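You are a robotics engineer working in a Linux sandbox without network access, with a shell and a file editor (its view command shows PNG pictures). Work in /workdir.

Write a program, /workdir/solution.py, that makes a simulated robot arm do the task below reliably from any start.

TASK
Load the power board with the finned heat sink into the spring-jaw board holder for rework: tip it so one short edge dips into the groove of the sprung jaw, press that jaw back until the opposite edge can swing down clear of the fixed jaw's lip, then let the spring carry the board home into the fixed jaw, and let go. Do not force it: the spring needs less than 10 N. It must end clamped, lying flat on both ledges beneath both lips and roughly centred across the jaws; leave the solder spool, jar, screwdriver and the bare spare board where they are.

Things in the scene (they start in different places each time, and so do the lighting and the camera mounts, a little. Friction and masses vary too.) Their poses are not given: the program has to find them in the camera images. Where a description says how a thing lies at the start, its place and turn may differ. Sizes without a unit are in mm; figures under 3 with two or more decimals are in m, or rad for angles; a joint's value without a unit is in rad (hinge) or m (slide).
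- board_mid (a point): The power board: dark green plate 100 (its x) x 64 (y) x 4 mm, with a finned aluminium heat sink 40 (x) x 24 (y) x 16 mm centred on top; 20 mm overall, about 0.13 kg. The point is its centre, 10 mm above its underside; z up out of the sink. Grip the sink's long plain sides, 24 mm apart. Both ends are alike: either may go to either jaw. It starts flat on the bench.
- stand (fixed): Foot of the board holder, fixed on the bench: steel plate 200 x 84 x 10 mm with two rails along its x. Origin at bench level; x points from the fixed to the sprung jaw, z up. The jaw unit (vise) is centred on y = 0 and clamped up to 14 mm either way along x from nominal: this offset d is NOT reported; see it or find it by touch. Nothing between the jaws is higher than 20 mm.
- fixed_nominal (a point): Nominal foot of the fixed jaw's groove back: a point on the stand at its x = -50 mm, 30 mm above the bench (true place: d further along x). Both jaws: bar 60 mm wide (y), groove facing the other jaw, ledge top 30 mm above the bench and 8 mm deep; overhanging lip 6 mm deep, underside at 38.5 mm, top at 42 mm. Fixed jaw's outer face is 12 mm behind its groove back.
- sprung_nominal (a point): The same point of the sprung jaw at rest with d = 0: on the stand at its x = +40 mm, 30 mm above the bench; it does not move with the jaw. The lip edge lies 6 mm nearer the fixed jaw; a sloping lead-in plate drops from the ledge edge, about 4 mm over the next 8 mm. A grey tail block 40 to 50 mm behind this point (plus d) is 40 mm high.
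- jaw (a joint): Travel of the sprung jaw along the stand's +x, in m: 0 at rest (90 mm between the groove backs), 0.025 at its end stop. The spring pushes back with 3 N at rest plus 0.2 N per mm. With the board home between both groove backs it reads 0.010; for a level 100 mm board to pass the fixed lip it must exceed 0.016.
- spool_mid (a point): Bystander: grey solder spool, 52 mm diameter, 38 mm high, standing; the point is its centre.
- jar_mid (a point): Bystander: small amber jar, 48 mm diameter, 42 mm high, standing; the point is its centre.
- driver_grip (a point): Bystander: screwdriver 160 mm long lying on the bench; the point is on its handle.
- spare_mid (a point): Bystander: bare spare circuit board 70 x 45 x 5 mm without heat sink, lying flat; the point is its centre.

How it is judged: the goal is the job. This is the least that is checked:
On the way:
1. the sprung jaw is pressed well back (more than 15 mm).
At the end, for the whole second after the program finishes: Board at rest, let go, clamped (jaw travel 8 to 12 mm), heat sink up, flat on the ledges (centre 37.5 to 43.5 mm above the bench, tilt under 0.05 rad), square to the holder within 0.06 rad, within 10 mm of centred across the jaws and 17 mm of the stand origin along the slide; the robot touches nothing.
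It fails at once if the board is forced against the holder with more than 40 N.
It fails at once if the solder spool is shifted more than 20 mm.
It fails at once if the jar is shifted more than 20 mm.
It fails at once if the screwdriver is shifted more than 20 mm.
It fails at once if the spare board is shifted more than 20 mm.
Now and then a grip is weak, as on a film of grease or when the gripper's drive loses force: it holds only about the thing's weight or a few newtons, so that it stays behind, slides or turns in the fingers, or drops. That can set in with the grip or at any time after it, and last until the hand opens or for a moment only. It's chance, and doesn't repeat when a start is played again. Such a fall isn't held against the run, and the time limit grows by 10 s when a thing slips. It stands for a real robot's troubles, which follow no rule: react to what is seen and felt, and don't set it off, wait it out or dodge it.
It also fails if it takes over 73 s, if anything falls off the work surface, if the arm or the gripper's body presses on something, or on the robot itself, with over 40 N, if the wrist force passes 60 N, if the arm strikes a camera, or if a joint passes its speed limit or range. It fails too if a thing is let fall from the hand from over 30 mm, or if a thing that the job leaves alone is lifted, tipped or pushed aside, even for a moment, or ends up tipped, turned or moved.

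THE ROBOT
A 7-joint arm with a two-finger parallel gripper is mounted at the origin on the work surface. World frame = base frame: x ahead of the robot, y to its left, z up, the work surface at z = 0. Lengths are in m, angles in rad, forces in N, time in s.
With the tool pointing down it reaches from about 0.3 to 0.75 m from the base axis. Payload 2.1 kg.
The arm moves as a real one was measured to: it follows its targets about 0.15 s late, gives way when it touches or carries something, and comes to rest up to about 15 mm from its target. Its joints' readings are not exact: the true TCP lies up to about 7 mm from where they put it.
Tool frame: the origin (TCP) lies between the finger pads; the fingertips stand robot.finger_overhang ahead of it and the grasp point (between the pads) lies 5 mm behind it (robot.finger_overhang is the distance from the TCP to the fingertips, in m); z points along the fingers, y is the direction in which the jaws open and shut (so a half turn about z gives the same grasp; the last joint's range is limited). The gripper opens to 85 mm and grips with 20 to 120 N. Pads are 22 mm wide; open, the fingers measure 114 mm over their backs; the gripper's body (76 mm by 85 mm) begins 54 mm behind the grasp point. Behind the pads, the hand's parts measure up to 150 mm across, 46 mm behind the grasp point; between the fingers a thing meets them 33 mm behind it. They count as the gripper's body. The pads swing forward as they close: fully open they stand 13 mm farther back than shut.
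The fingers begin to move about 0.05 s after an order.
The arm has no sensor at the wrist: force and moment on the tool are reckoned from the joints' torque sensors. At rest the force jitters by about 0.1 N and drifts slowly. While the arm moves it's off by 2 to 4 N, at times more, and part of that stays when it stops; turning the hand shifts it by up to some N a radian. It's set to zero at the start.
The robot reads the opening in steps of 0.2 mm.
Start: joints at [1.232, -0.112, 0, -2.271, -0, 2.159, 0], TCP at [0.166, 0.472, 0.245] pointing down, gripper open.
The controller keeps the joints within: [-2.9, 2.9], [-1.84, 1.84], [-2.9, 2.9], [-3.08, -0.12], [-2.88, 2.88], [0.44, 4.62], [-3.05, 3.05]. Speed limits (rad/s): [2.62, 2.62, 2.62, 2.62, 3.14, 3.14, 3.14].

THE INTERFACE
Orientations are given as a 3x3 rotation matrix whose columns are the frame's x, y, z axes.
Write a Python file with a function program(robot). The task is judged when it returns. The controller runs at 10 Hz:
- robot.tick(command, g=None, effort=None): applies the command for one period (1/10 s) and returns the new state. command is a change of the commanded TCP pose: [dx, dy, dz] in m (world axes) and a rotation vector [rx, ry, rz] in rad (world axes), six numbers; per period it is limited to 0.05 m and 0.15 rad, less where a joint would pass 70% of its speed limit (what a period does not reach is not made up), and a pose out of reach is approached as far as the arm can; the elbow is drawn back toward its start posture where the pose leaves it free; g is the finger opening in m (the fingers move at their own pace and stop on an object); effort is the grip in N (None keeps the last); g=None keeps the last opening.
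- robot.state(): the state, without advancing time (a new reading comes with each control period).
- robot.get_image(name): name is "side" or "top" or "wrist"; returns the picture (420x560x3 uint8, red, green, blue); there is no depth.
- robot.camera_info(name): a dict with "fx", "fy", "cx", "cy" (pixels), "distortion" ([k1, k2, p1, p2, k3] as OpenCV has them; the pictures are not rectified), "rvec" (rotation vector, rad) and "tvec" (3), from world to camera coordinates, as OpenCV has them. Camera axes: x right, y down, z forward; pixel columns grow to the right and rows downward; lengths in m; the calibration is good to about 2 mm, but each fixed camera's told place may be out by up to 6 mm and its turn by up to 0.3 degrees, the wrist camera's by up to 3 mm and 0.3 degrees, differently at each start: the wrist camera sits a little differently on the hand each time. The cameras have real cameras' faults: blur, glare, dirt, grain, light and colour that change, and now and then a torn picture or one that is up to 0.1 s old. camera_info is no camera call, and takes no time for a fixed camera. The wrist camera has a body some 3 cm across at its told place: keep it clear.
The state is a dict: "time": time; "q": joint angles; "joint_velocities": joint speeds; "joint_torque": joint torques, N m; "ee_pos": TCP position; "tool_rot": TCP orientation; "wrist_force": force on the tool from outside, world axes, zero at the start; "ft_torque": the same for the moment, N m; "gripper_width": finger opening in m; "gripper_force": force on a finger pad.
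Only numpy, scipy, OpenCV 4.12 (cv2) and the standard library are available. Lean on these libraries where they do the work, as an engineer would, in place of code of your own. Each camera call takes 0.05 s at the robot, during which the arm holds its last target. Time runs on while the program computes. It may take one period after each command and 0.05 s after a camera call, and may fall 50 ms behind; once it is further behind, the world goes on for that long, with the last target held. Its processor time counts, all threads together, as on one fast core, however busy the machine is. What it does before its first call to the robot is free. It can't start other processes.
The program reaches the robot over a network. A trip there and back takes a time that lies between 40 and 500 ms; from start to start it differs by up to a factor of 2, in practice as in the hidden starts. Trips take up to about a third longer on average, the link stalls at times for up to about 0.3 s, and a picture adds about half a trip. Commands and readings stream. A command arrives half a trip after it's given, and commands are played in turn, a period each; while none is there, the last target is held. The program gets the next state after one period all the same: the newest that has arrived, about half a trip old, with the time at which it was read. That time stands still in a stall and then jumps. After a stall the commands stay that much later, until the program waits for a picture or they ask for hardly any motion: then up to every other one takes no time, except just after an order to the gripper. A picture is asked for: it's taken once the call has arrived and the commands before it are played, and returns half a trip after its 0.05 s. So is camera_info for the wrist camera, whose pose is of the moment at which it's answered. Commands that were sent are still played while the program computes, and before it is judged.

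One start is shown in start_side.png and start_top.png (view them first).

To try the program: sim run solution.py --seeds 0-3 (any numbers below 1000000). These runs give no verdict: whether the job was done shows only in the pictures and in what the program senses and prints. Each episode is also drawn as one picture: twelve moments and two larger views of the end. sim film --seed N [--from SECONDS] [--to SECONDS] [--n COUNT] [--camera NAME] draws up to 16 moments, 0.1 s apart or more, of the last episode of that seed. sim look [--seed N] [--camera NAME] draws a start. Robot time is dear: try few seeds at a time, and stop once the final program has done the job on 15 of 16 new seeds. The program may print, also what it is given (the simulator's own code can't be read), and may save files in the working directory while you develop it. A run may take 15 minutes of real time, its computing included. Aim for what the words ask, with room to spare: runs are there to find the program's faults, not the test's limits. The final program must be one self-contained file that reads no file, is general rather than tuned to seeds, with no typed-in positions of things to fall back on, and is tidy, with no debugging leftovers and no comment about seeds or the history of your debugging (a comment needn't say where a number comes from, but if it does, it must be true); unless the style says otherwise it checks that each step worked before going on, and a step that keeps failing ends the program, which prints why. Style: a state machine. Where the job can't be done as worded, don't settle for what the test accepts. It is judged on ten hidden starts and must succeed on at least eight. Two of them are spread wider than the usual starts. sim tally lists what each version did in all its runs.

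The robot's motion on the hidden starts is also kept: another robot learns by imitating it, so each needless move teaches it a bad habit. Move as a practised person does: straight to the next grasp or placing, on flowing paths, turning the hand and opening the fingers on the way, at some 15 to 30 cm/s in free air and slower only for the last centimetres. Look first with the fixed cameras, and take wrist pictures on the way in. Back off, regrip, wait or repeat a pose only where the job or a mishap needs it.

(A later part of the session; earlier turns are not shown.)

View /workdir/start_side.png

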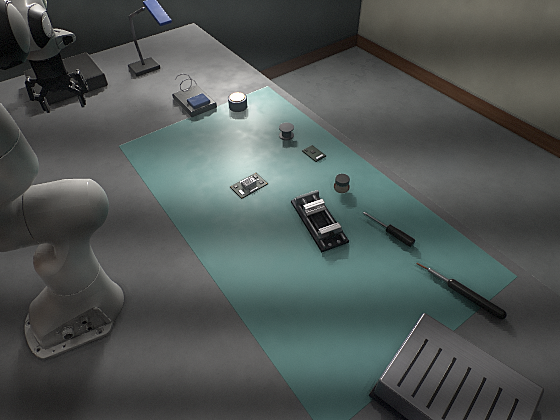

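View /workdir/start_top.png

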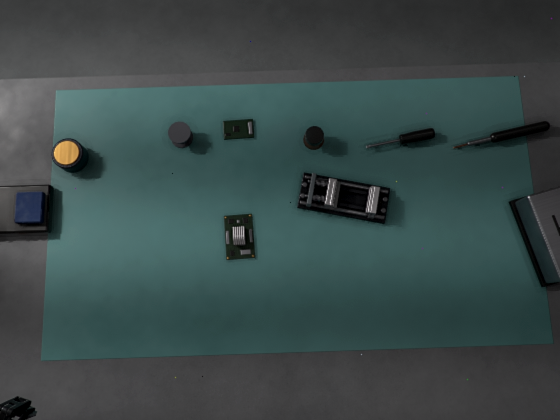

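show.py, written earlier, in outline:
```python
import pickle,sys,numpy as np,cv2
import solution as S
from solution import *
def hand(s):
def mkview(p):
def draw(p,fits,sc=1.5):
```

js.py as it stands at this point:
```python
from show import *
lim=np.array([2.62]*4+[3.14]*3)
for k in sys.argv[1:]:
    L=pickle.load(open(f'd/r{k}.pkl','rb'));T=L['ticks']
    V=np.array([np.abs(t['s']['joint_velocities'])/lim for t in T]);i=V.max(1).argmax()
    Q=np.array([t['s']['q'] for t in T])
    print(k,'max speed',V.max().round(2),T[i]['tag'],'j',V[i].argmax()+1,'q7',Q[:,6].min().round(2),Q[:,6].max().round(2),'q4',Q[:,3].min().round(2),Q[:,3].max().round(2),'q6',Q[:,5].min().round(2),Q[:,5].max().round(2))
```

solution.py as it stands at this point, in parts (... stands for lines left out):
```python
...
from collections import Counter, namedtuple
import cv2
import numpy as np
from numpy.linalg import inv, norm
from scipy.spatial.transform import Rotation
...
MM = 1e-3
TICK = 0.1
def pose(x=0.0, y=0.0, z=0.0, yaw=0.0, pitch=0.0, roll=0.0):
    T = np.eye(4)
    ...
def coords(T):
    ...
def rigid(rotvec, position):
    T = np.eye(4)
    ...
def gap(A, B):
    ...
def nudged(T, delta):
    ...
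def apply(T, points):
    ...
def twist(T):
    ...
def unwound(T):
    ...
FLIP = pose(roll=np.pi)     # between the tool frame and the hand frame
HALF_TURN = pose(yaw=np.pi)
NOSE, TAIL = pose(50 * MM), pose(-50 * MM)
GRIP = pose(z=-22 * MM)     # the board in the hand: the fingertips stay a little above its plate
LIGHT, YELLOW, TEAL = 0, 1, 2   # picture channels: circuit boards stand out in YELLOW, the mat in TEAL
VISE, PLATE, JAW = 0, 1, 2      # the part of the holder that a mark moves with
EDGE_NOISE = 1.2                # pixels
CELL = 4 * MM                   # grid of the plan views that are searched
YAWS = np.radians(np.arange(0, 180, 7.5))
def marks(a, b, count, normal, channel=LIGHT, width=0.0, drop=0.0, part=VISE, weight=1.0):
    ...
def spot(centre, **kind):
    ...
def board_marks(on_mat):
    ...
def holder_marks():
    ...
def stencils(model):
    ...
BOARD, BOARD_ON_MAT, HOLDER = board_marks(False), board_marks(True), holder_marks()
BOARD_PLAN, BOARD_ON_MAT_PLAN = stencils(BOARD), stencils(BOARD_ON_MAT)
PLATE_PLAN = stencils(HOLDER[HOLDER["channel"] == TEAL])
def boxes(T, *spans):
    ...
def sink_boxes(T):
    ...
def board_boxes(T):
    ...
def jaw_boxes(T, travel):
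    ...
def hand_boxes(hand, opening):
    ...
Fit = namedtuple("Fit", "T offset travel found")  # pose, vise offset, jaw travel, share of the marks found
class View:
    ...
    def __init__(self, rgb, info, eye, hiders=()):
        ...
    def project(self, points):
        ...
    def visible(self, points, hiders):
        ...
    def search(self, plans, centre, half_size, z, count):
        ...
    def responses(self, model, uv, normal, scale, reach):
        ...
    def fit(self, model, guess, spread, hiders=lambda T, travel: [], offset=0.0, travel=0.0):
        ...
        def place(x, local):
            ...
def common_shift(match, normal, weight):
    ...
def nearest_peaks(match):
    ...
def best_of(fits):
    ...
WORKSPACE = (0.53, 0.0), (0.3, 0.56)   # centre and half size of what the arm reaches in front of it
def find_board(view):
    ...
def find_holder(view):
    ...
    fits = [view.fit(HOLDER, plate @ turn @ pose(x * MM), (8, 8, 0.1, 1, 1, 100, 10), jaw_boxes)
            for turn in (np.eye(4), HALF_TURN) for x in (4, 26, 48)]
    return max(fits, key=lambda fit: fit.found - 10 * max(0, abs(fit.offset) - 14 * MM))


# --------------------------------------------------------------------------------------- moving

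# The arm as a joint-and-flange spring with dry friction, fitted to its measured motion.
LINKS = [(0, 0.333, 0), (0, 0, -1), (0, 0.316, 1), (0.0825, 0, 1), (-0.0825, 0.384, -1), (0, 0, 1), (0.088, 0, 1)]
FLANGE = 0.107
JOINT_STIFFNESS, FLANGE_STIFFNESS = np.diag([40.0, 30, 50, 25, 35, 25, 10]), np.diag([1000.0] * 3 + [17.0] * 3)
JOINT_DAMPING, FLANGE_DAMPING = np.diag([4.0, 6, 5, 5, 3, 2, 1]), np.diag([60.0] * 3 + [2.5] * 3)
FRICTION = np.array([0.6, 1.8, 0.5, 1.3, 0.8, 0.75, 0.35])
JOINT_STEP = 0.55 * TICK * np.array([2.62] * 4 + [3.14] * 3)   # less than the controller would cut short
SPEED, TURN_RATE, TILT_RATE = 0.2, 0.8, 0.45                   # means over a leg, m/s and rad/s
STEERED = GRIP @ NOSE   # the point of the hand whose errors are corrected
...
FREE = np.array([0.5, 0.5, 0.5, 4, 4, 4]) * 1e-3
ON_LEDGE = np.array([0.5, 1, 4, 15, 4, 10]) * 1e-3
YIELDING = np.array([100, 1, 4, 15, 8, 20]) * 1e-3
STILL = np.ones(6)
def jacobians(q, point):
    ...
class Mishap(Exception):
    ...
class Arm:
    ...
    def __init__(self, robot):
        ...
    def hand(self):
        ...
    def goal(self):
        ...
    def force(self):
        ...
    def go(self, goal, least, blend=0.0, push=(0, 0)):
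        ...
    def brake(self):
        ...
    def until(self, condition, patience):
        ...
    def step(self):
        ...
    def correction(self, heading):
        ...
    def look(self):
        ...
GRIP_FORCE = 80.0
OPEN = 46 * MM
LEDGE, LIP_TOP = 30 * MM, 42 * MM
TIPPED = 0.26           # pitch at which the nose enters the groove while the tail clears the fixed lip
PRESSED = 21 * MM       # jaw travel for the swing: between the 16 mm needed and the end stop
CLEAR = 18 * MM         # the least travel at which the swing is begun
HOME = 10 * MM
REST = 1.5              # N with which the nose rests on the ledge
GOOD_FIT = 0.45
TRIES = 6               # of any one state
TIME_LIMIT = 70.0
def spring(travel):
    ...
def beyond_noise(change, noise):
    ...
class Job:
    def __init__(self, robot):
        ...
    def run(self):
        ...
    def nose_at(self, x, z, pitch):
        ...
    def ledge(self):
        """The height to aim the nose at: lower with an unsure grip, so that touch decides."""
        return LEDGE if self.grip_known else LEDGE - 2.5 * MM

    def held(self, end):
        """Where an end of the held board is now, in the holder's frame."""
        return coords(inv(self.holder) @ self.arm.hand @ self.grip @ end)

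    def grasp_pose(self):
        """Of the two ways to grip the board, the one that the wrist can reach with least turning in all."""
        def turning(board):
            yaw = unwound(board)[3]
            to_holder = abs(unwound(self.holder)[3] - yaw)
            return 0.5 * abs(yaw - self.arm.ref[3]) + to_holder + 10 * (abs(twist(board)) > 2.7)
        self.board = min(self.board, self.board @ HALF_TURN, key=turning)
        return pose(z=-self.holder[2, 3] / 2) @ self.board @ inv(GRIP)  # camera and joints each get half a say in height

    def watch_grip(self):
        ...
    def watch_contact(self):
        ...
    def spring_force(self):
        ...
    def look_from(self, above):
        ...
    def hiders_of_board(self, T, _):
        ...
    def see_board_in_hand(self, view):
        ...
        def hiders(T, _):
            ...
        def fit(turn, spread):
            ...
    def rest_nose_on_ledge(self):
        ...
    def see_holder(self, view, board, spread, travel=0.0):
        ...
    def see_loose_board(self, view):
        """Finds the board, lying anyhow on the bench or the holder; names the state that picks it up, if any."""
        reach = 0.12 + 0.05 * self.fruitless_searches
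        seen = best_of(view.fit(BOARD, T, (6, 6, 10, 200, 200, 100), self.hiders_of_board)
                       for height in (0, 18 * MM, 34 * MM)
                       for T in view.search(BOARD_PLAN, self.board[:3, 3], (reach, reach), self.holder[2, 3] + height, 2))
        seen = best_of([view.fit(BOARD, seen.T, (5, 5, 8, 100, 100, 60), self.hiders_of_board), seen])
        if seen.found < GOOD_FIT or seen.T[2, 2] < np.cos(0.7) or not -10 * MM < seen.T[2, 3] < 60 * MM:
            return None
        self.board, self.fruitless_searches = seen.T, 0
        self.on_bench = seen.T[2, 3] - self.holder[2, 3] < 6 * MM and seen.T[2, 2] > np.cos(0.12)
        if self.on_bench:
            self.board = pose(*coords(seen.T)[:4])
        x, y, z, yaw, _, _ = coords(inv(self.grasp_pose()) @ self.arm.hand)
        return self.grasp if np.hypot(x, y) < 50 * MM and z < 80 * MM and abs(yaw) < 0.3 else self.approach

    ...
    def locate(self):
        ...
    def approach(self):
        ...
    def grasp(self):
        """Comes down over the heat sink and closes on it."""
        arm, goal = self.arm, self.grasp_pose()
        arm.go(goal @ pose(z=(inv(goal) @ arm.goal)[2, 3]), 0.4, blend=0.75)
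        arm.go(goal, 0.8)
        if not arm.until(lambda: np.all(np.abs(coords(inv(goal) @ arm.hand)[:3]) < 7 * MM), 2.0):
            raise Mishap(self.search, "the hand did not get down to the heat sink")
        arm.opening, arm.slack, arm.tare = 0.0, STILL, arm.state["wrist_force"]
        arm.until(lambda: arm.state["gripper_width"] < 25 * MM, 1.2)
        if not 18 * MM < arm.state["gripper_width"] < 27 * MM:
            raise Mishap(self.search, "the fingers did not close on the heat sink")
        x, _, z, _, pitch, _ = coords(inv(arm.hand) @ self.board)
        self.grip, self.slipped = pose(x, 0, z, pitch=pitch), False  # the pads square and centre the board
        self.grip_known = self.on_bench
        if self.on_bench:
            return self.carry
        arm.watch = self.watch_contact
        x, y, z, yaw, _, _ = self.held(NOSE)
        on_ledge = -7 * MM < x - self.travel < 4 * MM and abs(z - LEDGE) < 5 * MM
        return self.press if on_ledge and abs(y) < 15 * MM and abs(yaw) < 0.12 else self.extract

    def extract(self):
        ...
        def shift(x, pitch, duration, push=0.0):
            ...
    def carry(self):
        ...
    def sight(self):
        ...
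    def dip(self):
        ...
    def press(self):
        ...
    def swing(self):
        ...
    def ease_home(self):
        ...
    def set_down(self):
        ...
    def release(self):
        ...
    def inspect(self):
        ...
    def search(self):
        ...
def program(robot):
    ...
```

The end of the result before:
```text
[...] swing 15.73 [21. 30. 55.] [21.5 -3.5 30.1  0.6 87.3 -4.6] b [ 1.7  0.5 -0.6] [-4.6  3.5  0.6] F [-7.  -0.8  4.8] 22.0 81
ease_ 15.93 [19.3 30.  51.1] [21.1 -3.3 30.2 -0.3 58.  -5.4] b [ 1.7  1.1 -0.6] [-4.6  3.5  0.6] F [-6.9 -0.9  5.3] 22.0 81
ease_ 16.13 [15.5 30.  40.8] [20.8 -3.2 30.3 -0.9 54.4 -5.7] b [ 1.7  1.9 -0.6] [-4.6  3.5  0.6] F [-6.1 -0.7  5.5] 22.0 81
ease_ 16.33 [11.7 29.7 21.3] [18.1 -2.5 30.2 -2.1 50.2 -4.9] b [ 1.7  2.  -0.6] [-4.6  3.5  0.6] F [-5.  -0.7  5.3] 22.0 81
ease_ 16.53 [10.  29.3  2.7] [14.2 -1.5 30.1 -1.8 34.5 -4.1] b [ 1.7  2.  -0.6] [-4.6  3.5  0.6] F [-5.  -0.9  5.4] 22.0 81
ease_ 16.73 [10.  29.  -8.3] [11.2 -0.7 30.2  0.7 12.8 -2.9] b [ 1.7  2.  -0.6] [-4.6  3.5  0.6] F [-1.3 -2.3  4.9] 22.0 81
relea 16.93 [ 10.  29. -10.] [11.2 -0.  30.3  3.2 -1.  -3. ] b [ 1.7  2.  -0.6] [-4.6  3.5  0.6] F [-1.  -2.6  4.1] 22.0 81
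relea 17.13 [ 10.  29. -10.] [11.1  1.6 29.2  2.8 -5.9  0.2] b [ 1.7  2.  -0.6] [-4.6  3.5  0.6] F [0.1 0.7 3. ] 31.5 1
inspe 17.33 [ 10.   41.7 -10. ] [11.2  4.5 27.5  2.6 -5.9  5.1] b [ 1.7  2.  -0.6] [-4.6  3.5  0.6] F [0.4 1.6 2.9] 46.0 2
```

```bash
cd /workdir && cat > pb.py <<'E'
s=open('solution.py').read()
def rep(a,b):
    global s
    assert s.count(a)==1,(s.count(a),a)
    s=s.replace(a,b)
rep('''        x, y, z, yaw, _, _ = self.held(NOSE)
        on_ledge = -7 * MM < x - self.travel < 4 * MM and abs(z - LEDGE) < 5 * MM
        return self.press if on_ledge and abs(y) < 15 * MM and abs(yaw) < 0.12 else self.extract
''','''        return self.press if self.nose_in_groove() else self.extract
''')
rep('''    def grasp_pose(self):
''','''    def nose_in_groove(self):
        """For a board just gripped on the holder. With its nose under the lead-in it would lie steeper."""
        x, y, z, yaw, pitch, _ = self.held(NOSE)
        return (-7 * MM < x - self.travel < 4 * MM and abs(y) < 15 * MM and abs(z - LEDGE) < 5 * MM
                and abs(yaw) < 0.12 and pitch < 0.165)

    def grasp_pose(self):
''')
rep('''# The arm as a joint-and-flange spring with dry friction, fitted to its measured motion.''','''# A model of the arm: its links, springs and dampers at the joints and at the flange, and dry friction.''')
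open('solution.py','w').write(s)
E
python3 pb.py; cat t1.py; python3 t1.py | tail -64; awk 'length>120{print FILENAME": "FNR" "length}' solution.py; python3 -m pyflakes solution.py
```

```text
from show import *
import time
np.set_printoptions(precision=3)
c=pickle.load(open('d/start0.pkl','rb'))['top'][1]
for i in list(range(1,7))+list(range(9,63)):
    rgb=cv2.imread(f'pics/look_{i}.png')[:,:,::-1].copy()
    t=time.process_time();v=View(rgb,c,inv(rigid(c['rvec'],c['tvec'])));b=find_board(v);h=find_holder(v);t=time.process_time()-t
    fl=max(v.fit(HOLDER,h.T@pose(-.09)@HALF_TURN@pose(o),(8,8,.1,1,1,100,10),jaw_boxes).found for o in(-.01,0,.01))
    print(i,round(t,2),coords(b.T)[[0,1,3]],round(b.found,2),coords(h.T)[[0,1,3]],round(h.offset*1e3,1),round(h.found,2),round(fl,2),np.round(v.grain,1))
1 0.74 [0.563 0.249 0.801] 0.92 [ 0.679 -0.023  1.093] 5.6 0.88 0.66 [0.6 0.4 0.4]
2 0.8 [0.609 0.209 1.08 ] 0.95 [ 0.423 -0.058  1.975] -6.5 0.91 0.61 [0.6 0.4 0.4]
3 0.76 [0.576 0.294 0.637] 0.94 [ 0.554 -0.101  1.268] 2.3 0.95 0.7 [0.9 1.2 1.1]
4 0.74 [0.532 0.201 0.335] 0.95 [ 0.574 -0.118  1.578] -9.8 0.89 0.64 [0.7 0.6 0.6]
5 0.77 [0.597 0.153 2.495] 0.95 [ 0.636 -0.203  1.053] 2.4 0.91 0.62 [0.6 0.4 0.4]
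6 0.72 [0.418 0.257 0.011] 0.94 [ 0.54  -0.166  1.343] -12.1 0.87 0.59 [0.6 0.4 0.4]
9 0.76 [0.582 0.315 0.64 ] 0.95 [ 0.64  -0.145  1.404] 12.2 0.92 0.69 [1.  1.4 1.3]
10 0.81 [0.645 0.129 0.209] 0.95 [0.446 0.006 1.172] -6.4 0.94 0.66 [0.6 0.4 0.4]
11 0.58 [0.494 0.305 0.479] 0.95 [ 0.627 -0.13   1.755] 9.9 0.88 0.68 [0.5 0.5 0.5]
12 0.47 [0.58  0.14  2.282] 0.88 [ 0.541 -0.094  1.822] 6.1 0.89 0.65 [1.4 2.1 2. ]
13 0.52 [0.506 0.214 2.069] 0.95 [ 0.555 -0.159  1.176] -1.2 0.91 0.62 [0.7 0.6 0.6]
14 0.49 [0.594 0.143 2.427] 0.84 [ 0.445 -0.026  1.043] -9.5 0.91 0.66 [0.7 0.5 0.6]
15 0.5 [ 0.533  0.195 -0.027] 0.95 [ 0.554 -0.077  1.225] -5.3 0.92 0.64 [0.7 0.6 0.6]
16 0.49 [0.622 0.174 0.067] 0.71 [ 0.55  -0.186  1.32 ] -11.4 0.87 0.61 [0.9 1.3 1.2]
17 0.5 [0.533 0.316 2.168] 0.95 [ 0.661 -0.065  1.833] 4.3 0.91 0.68 [0.6 0.6 0.6]
18 0.48 [ 0.478  0.217 -0.026] 0.95 [ 0.479 -0.123  1.101] 2.2 0.91 0.66 [0.6 0.5 0.6]
19 0.46 [0.43  0.388 1.058] 0.84 [ 0.638 -0.028  1.289] 3.5 0.93 0.68 [1.  1.3 1.3]
20 0.53 [0.526 0.205 2.717] 0.95 [ 0.583 -0.229  1.387] -8.6 0.93 0.6 [0.6 0.4 0.4]
21 0.6 [0.656 0.131 2.434] 0.95 [ 0.653 -0.186  1.125] 12.9 0.9 0.61 [0.7 0.6 0.6]
22 0.48 [0.523 0.336 1.208] 0.95 [0.631 0.023 1.128] -6.2 0.91 0.6 [0.5 0.4 0.4]
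23 0.61 [0.619 0.289 2.596] 0.95 [ 0.595 -0.18   1.543] -3.4 0.9 0.61 [0.6 0.6 0.6]
24 0.48 [0.612 0.245 2.948] 0.95 [ 0.499 -0.045  1.172] 1.6 0.94 0.67 [0.6 0.4 0.4]
25 0.49 [0.592 0.282 0.463] 0.95 [ 0.404 -0.224  1.599] -1.3 0.72 0.6 [0.6 0.4 0.4]
26 0.45 [0.532 0.148 1.207] 0.95 [ 0.653 -0.111  1.151] 2.7 0.92 0.65 [0.6 0.4 0.4]
27 0.5 [0.636 0.171 2.601] 0.95 [ 0.439 -0.051  1.509] 1.6 0.9 0.64 [0.5 0.4 0.4]
28 0.48 [0.572 0.087 2.369] 0.94 [ 0.475 -0.162  1.44 ] -12.3 0.88 0.59 [0.8 1.1 1.1]
29 0.5 [0.614 0.278 2.77 ] 0.95 [ 0.463 -0.101  1.698] 9.0 0.91 0.7 [0.6 0.4 0.4]
30 0.49 [0.629 0.197 1.541] 0.93 [ 0.578 -0.182  1.346] 11.1 0.91 0.7 [0.6 0.4 0.4]
31 0.5 [0.498 0.166 1.581] 0.95 [ 0.68  -0.096  1.094] -13.2 0.92 0.61 [0.6 0.5 0.5]
32 0.69 [0.491 0.301 0.071] 0.95 [ 0.485 -0.251  1.339] -11.0 0.85 0.61 [0.6 0.4 0.4]
33 0.69 [0.479 0.194 2.303] 0.95 [0.422 0.015 1.607] 6.7 0.85 0.66 [0.6 0.5 0.5]
34 0.46 [0.471 0.206 3.015] 0.93 [ 0.642 -0.088  1.614] 5.3 0.89 0.65 [1.  1.4 1.3]
35 0.47 [0.653 0.244 1.488] 0.95 [ 0.523 -0.142  1.391] 4.6 0.9 0.7 [0.5 0.4 0.4]
36 0.57 [0.544 0.281 2.368] 0.95 [ 0.655 -0.057  1.28 ] -1.2 0.85 0.65 [0.5 0.4 0.4]
37 0.51 [0.505 0.259 1.917] 0.95 [ 0.46  -0.103  1.642] -1.0 0.91 0.62 [0.6 0.4 0.4]
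38 0.47 [0.49  0.321 0.233] 0.95 [ 0.502 -0.229  1.948] -12.3 0.86 0.57 [0.6 0.5 0.5]
39 0.47 [0.412 0.317 1.023] 0.95 [ 0.62  -0.139  1.418] 3.5 0.9 0.62 [0.6 0.5 0.5]
40 0.47 [0.429 0.132 2.136] 0.95 [ 0.619 -0.106  1.74 ] -5.6 0.93 0.61 [0.8 0.7 0.7]
41 0.59 [0.467 0.232 0.599] 0.95 [ 0.628 -0.154  1.628] 12.2 0.9 0.69 [0.6 0.4 0.4]
42 0.55 [0.5   0.274 1.601] 0.95 [ 0.55  -0.031  1.358] 1.9 0.9 0.69 [0.6 0.4 0.4]
43 0.49 [0.491 0.189 2.439] 0.95 [ 0.526 -0.052  1.113] 4.4 0.93 0.71 [0.7 0.4 0.4]
44 0.48 [0.658 0.147 2.106] 0.95 [ 0.558 -0.019  1.823] 9.1 0.88 0.66 [0.6 0.4 0.4]
45 0.49 [0.485 0.244 0.021] 0.95 [ 0.486 -0.115  1.677] -12.7 0.86 0.61 [0.5 0.4 0.4]
46 0.53 [0.533 0.248 2.711] 0.95 [ 0.508 -0.158  1.82 ] 3.1 0.89 0.64 [0.5 0.4 0.4]
47 0.53 [0.495 0.363 2.584] 0.95 [ 0.495 -0.239  1.979] -8.3 0.9 0.61 [0.6 0.5 0.5]
48 0.78 [0.652 0.207 1.995] 0.95 [ 0.542 -0.195  1.81 ] 0.1 0.88 0.6 [0.8 0.7 0.7]
49 0.73 [0.575 0.312 1.867] 0.95 [ 0.543 -0.223  1.65 ] 13.1 0.9 0.69 [0.5 0.4 0.4]
50 0.71 [0.659 0.314 1.037] 0.95 [ 0.648 -0.093  1.194] 9.7 0.83 0.69 [0.5 0.4 0.4]
51 0.66 [0.554 0.277 0.608] 0.95 [ 0.624 -0.133  1.677] 4.9 0.88 0.66 [0.6 0.4 0.4]
52 0.48 [0.608 0.183 0.904] 0.95 [ 0.538 -0.076  1.659] 5.7 0.9 0.68 [0.6 0.4 0.4]
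53 0.48 [0.578 0.103 2.301] 0.95 [ 0.589 -0.133  1.959] -3.6 0.84 0.59 [0.5 0.4 0.4]
54 0.48 [0.612 0.117 0.028] 0.95 [ 0.555 -0.183  1.256] 6.6 0.91 0.66 [0.6 0.4 0.4]
55 0.48 [0.475 0.341 2.035] 0.95 [ 0.542 -0.171  1.085] -0.4 0.94 0.64 [0.6 0.4 0.4]
56 0.58 [0.691 0.172 0.044] 0.95 [ 0.535 -0.086  1.94 ] -11.2 0.86 0.61 [0.6 0.4 0.4]
57 0.77 [0.523 0.185 1.941] 0.95 [ 0.644 -0.187  1.601] -12.0 0.85 0.57 [0.7 0.5 0.5]
58 0.48 [0.465 0.257 0.256] 0.95 [ 0.672 -0.052  1.267] -0.2 0.91 0.65 [0.6 0.5 0.5]
59 0.49 [0.678 0.114 1.915] 0.94 [ 0.638 -0.193  1.756] 2.4 0.91 0.62 [0.7 0.4 0.4]
60 0.49 [0.448 0.24  2.375] 0.94 [ 0.505 -0.027  1.393] -2.2 0.93 0.64 [0.6 0.4 0.4]
61 0.49 [0.472 0.278 2.041] 0.95 [ 0.441 -0.052  1.102] 9.1 0.94 0.68 [0.6 0.5 0.5]
62 0.51 [0.41  0.408 3.019] 0.95 [0.568 0.033 1.522] -8.9 0.9 0.63 [0.5 0.4 0.5]
solution.py: 581 121
solution.py: 647 122
```

```bash
cd /workdir && cat > sf.py <<'E'
from show import *
for k in sys.argv[1:]:
    L=pickle.load(open(f'd/r{k}.pkl','rb'));T=L['ticks']
    for p in L['pics']:
        if p['tag']=='press':
            t=[t for t in T if t['s']['time']<=p['s']['time']][-1]
            print(k,p['H'][:3,:3].T@(p['s']['wrist_force']-t['tare']),'tare',p['H'][:3,:3].T@t['tare'],coords(inv(p['H'])@hand(p['s'])@p['G']@NOSE)*1e3)
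E
python3 sf.py $(seq 0 18); sed -n '581p;647p' solution.py
```

```text
0 [-8.7  1.7  1.3] tare [ 0.6 -0.4 -3.2] [ 19.7   2.2  30.9   6.4 194.7   7.7]
1 [-7.3 -1.3  3.4] tare [-0.5  0.9 -3.7] [ 19.6  -4.1  30.9  -2.8 196.9  -1.7]
2 [-6.4  0.1  2.5] tare [ 1.7 -4.7 -0. ] [ 20.4  -3.3  31.   -5.  194.5 -10.4]
3 [-7.5 -0.1  4.7] tare [ 2.  -0.7 -1.3] [ 18.9  -1.4  31.   15.7 193.9   1.6]
4 [-7.7 -1.   0.2] tare [-0.7 -0.  -1.1] [ 19.3   1.4  28.8   2.7 197.7   3.8]
4 [ 5.3 -1.   0.5] tare [-0.7 -0.  -1.1] [ 18.6   0.7  28.6   1.2 -23.6   3.7]
4 [ 4.7 -3.6 -1.3] tare [-0.7 -0.  -1.1] [ 18.6   3.   28.7   3.5 -15.8  -7.9]
5 [-8.3  0.5  1.2] tare [ 1.6 -0.8 -1. ] [ 19.5  -0.6  29.1  -5.6 198.7   4. ]
6 [-8.2 -0.4  2.2] tare [-0.7 -0.4 -1.5] [ 19.    1.   30.2   1.  197.    2.4]
7 [-7.1 -0.4  1. ] tare [-0.  -0.3 -1.4] [ 19.6  -0.1  28.3  -2.2 192.5   0.4]
8 [-9.  -0.1  4.3] tare [ 1.   2.1 -1. ] [ 20.5  -2.1  31.2  -0.4 197.   -7.8]
9 [-7.6  0.5  1.7] tare [-0.3 -1.5  0.1] [ 18.8   0.6  31.   -5.5 196.2  -3.2]
10 [-8.4 -0.7  2.6] tare [ 1.1 -3.  -0.9] [ 18.3  -3.2  31.   -2.4 199.6  -8. ]
11 [-7.8  2.1  1.4] tare [ 1.6 -1.3 -1.9] [ 19.2  -2.7  27.   -3.4 195.6  -7. ]
12 [-8.   0.6  2.3] tare [-0.4  0.8 -2.3] [ 20.2   0.   31.8  -0.3 197.3   2.3]
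13 [-0.3 -1.6 -1.4] tare [-0.1  3.   0.6] [ 28.    0.5  29.3  -3.1 180.7  -2.3]
13 [-10.5  -1.4  -4.4] tare [1.6 4.2 4.1] [ 16.8  -0.7  26.4  -1.2 197.6   0.4]
13 [-11.   -3.1 -10.6] tare [1.1 4.2 5.4] [ 16.8  -4.5  20.7   3.5 167.8  -4.3]
14 [ 0.9  0.2 -0. ] tare [-0.6  1.6  0. ] [ 28.1  -0.3  30.2  -2.1 180.5  -1.7]
14 [-8.7  1.1  3.3] tare [ 0.2  0.8 -1.3] [ 21.   -0.2  30.1  -5.5 199.5   3.4]
15 [-9.5  0.9  2. ] tare [ 3.3 -1.7 -0.6] [ 20.7  -0.6  29.5  -1.6 194.9   0. ]
15 [-5.5  1.1  1.9] tare [ 3.3 -1.7 -0.6] [ 16.7   1.2  30.9   4.2 -10.9  -0.2]
16 [-6.2  1.9  6. ] tare [-1.3 -1.2 -2.6] [ 20.2  -2.3  30.2  -1.8 196.7  -3.9]
17 [-7.1  1.5  8.2] tare [-0.3 -0.2  0.5] [ 18.   -2.5  32.8   0.6 195.4  -3.8]
18 [ 0.  -1.3  1.5] tare [-0.4 -0.1 -1.9] [ 29.9   0.9  31.4   4.  173.8   6.9]
18 [-9.2 -0.5  1.7] tare [-0.4  1.2  0.9] [ 16.9   1.9  27.8   6.7 202.4   1.9]
18 [-5.4 -1.4  2.8] tare [-3.   1.  -0.7] [ 21.1  -0.6  31.2  -1.9 194.4   0.3]
        return pose(z=-self.holder[2, 3] / 2) @ self.board @ inv(GRIP)  # camera and joints each get half a say in height
                       for T in view.search(BOARD_PLAN, self.board[:3, 3], (reach, reach), self.holder[2, 3] + height, 2))
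```

```bash
cd /workdir && cat > pc.py <<'E'
s=open('solution.py').read()
def rep(a,b):
    global s
    assert s.count(a)==1,(s.count(a),a)
    s=s.replace(a,b)
rep('''        return pose(z=-self.holder[2, 3] / 2) @ self.board @ inv(GRIP)  # camera and joints each get half a say in height
''','''        seen_bench = self.holder[2, 3]  # the joints put the bench at 0: the height is a mean of the two
        return pose(z=-seen_bench / 2) @ self.board @ inv(GRIP)
''')
rep('''        reach = 0.12 + 0.05 * self.fruitless_searches
''','''        reach, bench = np.full(2, 0.12 + 0.05 * self.fruitless_searches), self.holder[2, 3]
''')
rep('''(reach, reach), self.holder[2, 3] + height, 2))''','''reach, bench + height, 2))''')
rep('''seen.T[2, 3] - self.holder[2, 3] < 6''','''seen.T[2, 3] - bench < 6''')
open('solution.py','w').write(s)
E
python3 pc.py; python3 -m pyflakes solution.py; awk 'length>120' solution.py; cat t4.py; python3 t4.py 18; sim run solution.py --seeds 100-103
```

```text
from show import *
import time
ims=[]
for k in sys.argv[1:]:
  L=pickle.load(open(f'd/r{k}.pkl','rb'))
  for i,p in enumerate(L['pics']):
    if p['tag'] not in('inspect','search','approach') or i<2: continue
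    v=mkview(p);h=hand(p['s']);t=time.process_time()
    F=[v.fit(BOARD,T,(6,6,10,200,200,100),lambda T,_:sink_boxes(T)+jaw_boxes(p['H'],0.005)) for z in(0,.018,.034) for T in v.search(BOARD_PLAN,(h@pose(-.02))[:3,3],(.14,.14),z,2)]
    b=best_of(F);print(k,i,p['tag'],np.round([f.found*100 for f in F]),coords(inv(p['H'])@b.T)*1e3,round(time.process_time()-t,2))
    ims.append(draw(p,[('BOARD',b)],1))
cv2.imwrite('m.png',grid(ims,7))
18 4 inspect [62. 34. 76. 35. 76. 48.] [-51.6   1.2  40.  -27.6 200.2 -37. ] 0.41
18 6 inspect [64. 36. 72. 25. 53. 33.] [-42.3   4.8  23.6  20.8 193.2  81.2] 0.4
18 9 inspect [64. 37. 71. 56. 71. 71.] [-48.1  -1.2  34.9  -5.3  51.5   0.1] 0.28
seed 100: ran (16.62 s, 0.23 s of it while the program computed)
  peaks (forces smoothed over 0.04 s; joint_speed as a share of its limit): {'wrist_N': 7.68, 'joint_speed': 0.35}
  printed:
    The board is clamped in the holder.
seed 101: ran (16.27 s, 0.38 s of it while the program computed)
  peaks (forces smoothed over 0.04 s; joint_speed as a share of its limit): {'wrist_N': 6.93, 'joint_speed': 0.33}
  printed:
    The board is clamped in the holder.
seed 102: ran (17.77 s, 0.42 s of it while the program computed)
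  peaks (forces smoothed over 0.04 s; joint_speed as a share of its limit): {'wrist_N': 9.03, 'joint_speed': 0.39}
  printed:
    The board is clamped in the holder.
seed 103: ran (17.4 s, 0.42 s of it while the program computed)
  peaks (forces smoothed over 0.04 s; joint_speed as a share of its limit): {'wrist_N': 7.37, 'joint_speed': 0.44}
  printed:
    The board is clamped in the holder.
seed 100 drawn, picture: /workdir/pics/film_27_100.png
seed 101 drawn, picture: /workdir/pics/film_27_101.png
seed 102 drawn, picture: /workdir/pics/film_27_102.png
seed 103 drawn, picture: /workdir/pics/film_27_103.png
4 run
```

View /workdir/pics/film_27_100.png

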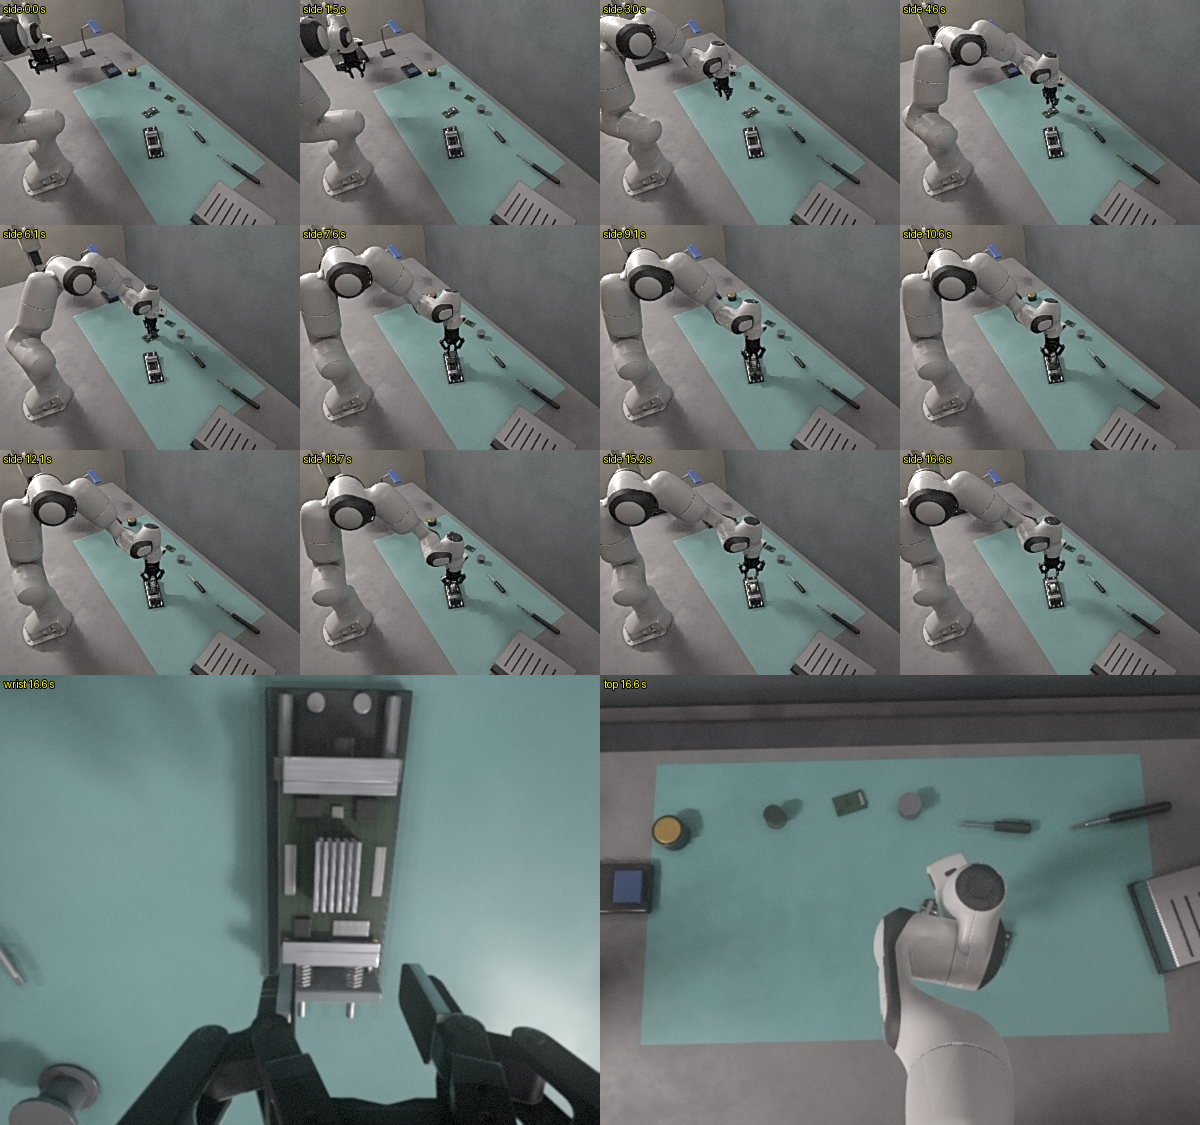

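```bash
cd /workdir && sim run solution.py --seeds 104-107
```

```text
seed 104: ran (16.97 s, 0.51 s of it while the program computed)
  peaks (forces smoothed over 0.04 s; joint_speed as a share of its limit): {'wrist_N': 8.76, 'joint_speed': 0.31}
  printed:
    The board is clamped in the holder.
seed 105: ran (16.84 s, 0.25 s of it while the program computed)
  peaks (forces smoothed over 0.04 s; joint_speed as a share of its limit): {'wrist_N': 7.17, 'joint_speed': 0.49}
  printed:
    The board is clamped in the holder.
seed 106: ran (18.48 s, 0.57 s of it while the program computed)
  peaks (forces smoothed over 0.04 s; joint_speed as a share of its limit): {'wrist_N': 7.14, 'joint_speed': 0.29}
  printed:
    The board is clamped in the holder.
seed 107: ran (17.77 s, 0.33 s of it while the program computed)
  peaks (forces smoothed over 0.04 s; joint_speed as a share of its limit): {'wrist_N': 7.43, 'joint_speed': 0.21}
  printed:
    The board is clamped in the holder.
seed 104 drawn, picture: /workdir/pics/film_31_104.png
seed 105 drawn, picture: /workdir/pics/film_31_105.png
seed 106 drawn, picture: /workdir/pics/film_31_106.png
seed 107 drawn, picture: /workdir/pics/film_31_107.png
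4 run
```

```bash
cd /workdir && sim run solution.py --seeds 108-111
```

```text
seed 108: ran (18.58 s, 0.57 s of it while the program computed)
  peaks (forces smoothed over 0.04 s; joint_speed as a share of its limit): {'wrist_N': 7.76, 'joint_speed': 0.24}
  printed:
    The board is clamped in the holder.
seed 109: ran (16.92 s, 0.46 s of it while the program computed)
  peaks (forces smoothed over 0.04 s; joint_speed as a share of its limit): {'wrist_N': 8.53, 'joint_speed': 0.27}
  printed:
    The board is clamped in the holder.
seed 110: ran (16.82 s, 0.59 s of it while the program computed)
  peaks (forces smoothed over 0.04 s; joint_speed as a share of its limit): {'wrist_N': 7.27, 'joint_speed': 0.33}
  printed:
    The board is clamped in the holder.
seed 111: ran (17.28 s, 0.83 s of it while the program computed)
  peaks (forces smoothed over 0.04 s; joint_speed as a share of its limit): {'wrist_N': 8.5, 'joint_speed': 0.47}
  printed:
    The board is clamped in the holder.
seed 108 drawn, picture: /workdir/pics/film_35_108.png
seed 109 drawn, picture: /workdir/pics/film_35_109.png
seed 110 drawn, picture: /workdir/pics/film_35_110.png
seed 111 drawn, picture: /workdir/pics/film_35_111.png
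4 run
```

```bash
cd /workdir && sim run solution.py --seeds 112-115; python3 - <<'E'
import cv2,glob,numpy as np
ims=[]
for s in range(100,116):
    im=cv2.imread(glob.glob(f'pics/film_*_{s}.png')[0])[675:1125,200:470]
    im=cv2.resize(im,None,fx=.9,fy=.9);cv2.putText(im,str(s),(3,20),0,.7,(0,0,255),2);ims.append(im)
cv2.imwrite('m.png',np.vstack([np.hstack(ims[:8]),np.hstack(ims[8:])]))
E
sim tally | tail -5
```

View /workdir/m.png

```text
seed 112: ran (16.92 s, 0.48 s of it while the program computed)
  peaks (forces smoothed over 0.04 s; joint_speed as a share of its limit): {'wrist_N': 8.31, 'joint_speed': 0.42}
  printed:
    The board is clamped in the holder.
seed 113: ran (17.57 s, 0.49 s of it while the program computed)
  peaks (forces smoothed over 0.04 s; joint_speed as a share of its limit): {'wrist_N': 7.38, 'joint_speed': 0.26}
  printed:
    The board is clamped in the holder.
seed 114: ran (17.82 s, 0.69 s of it while the program computed)
  peaks (forces smoothed over 0.04 s; joint_speed as a share of its limit): {'wrist_N': 8.31, 'joint_speed': 0.31}
  printed:
    The board is clamped in the holder.
seed 115: ran (18.05 s, 0.72 s of it while the program computed)
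  peaks (forces smoothed over 0.04 s; joint_speed as a share of its limit): {'wrist_N': 9.47, 'joint_speed': 0.46}
  printed:
    The board is clamped in the holder.
seed 112 drawn, picture: /workdir/pics/film_39_112.png
seed 113 drawn, picture: /workdir/pics/film_39_113.png
seed 114 drawn, picture: /workdir/pics/film_39_114.png
seed 115 drawn, picture: /workdir/pics/film_39_115.png
4 run
version 12, dev_E.py: 1 runs, on seeds 13; peak wrist force 7 N, highest fall 0 mm, largest shift of a thing to be left alone 0 mm
version 13, dev_F.py: 1 runs, on seeds 14; peak wrist force 8 N, highest fall 1 mm, largest shift of a thing to be left alone 0 mm
version 14, dev_F.py: 1 runs, on seeds 15; peak wrist force 11 N, highest fall 0 mm, largest shift of a thing to be left alone 0 mm
version 15, dev_D.py: 1 runs, on seeds 16; peak wrist force 14 N, highest fall 0 mm, largest shift of a thing to be left alone 0 mm
version 16, solution.py as it stands: 16 runs, on seeds 100-115; peak wrist force 10 N, highest fall 0 mm, largest shift of a thing to be left alone 0 mm
```

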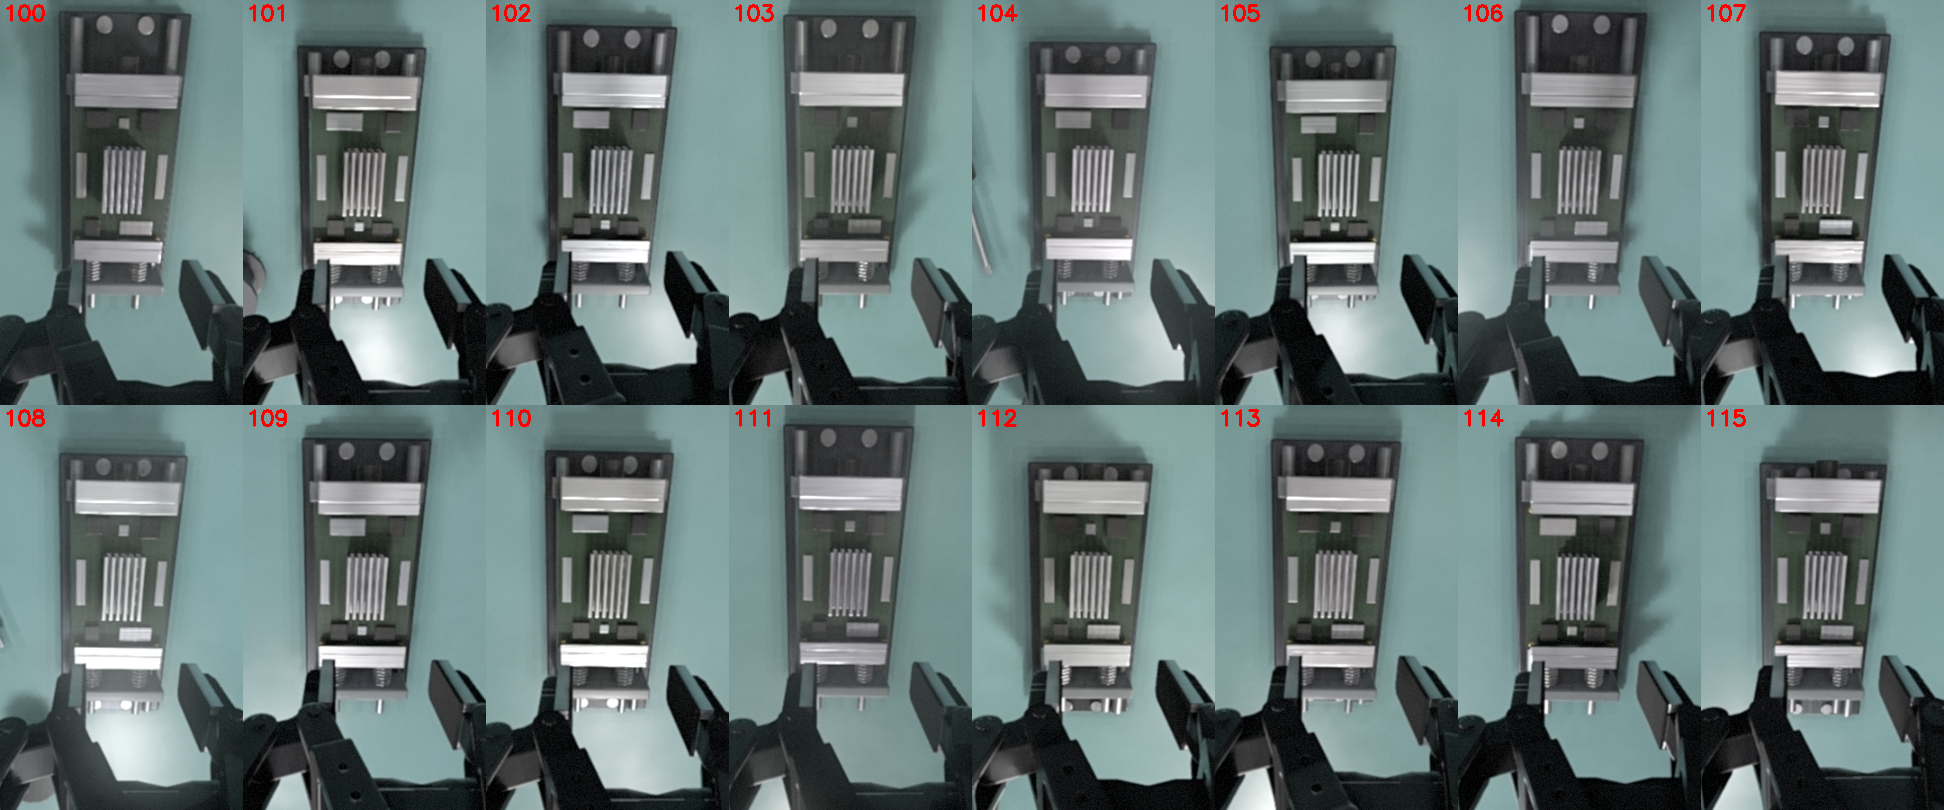

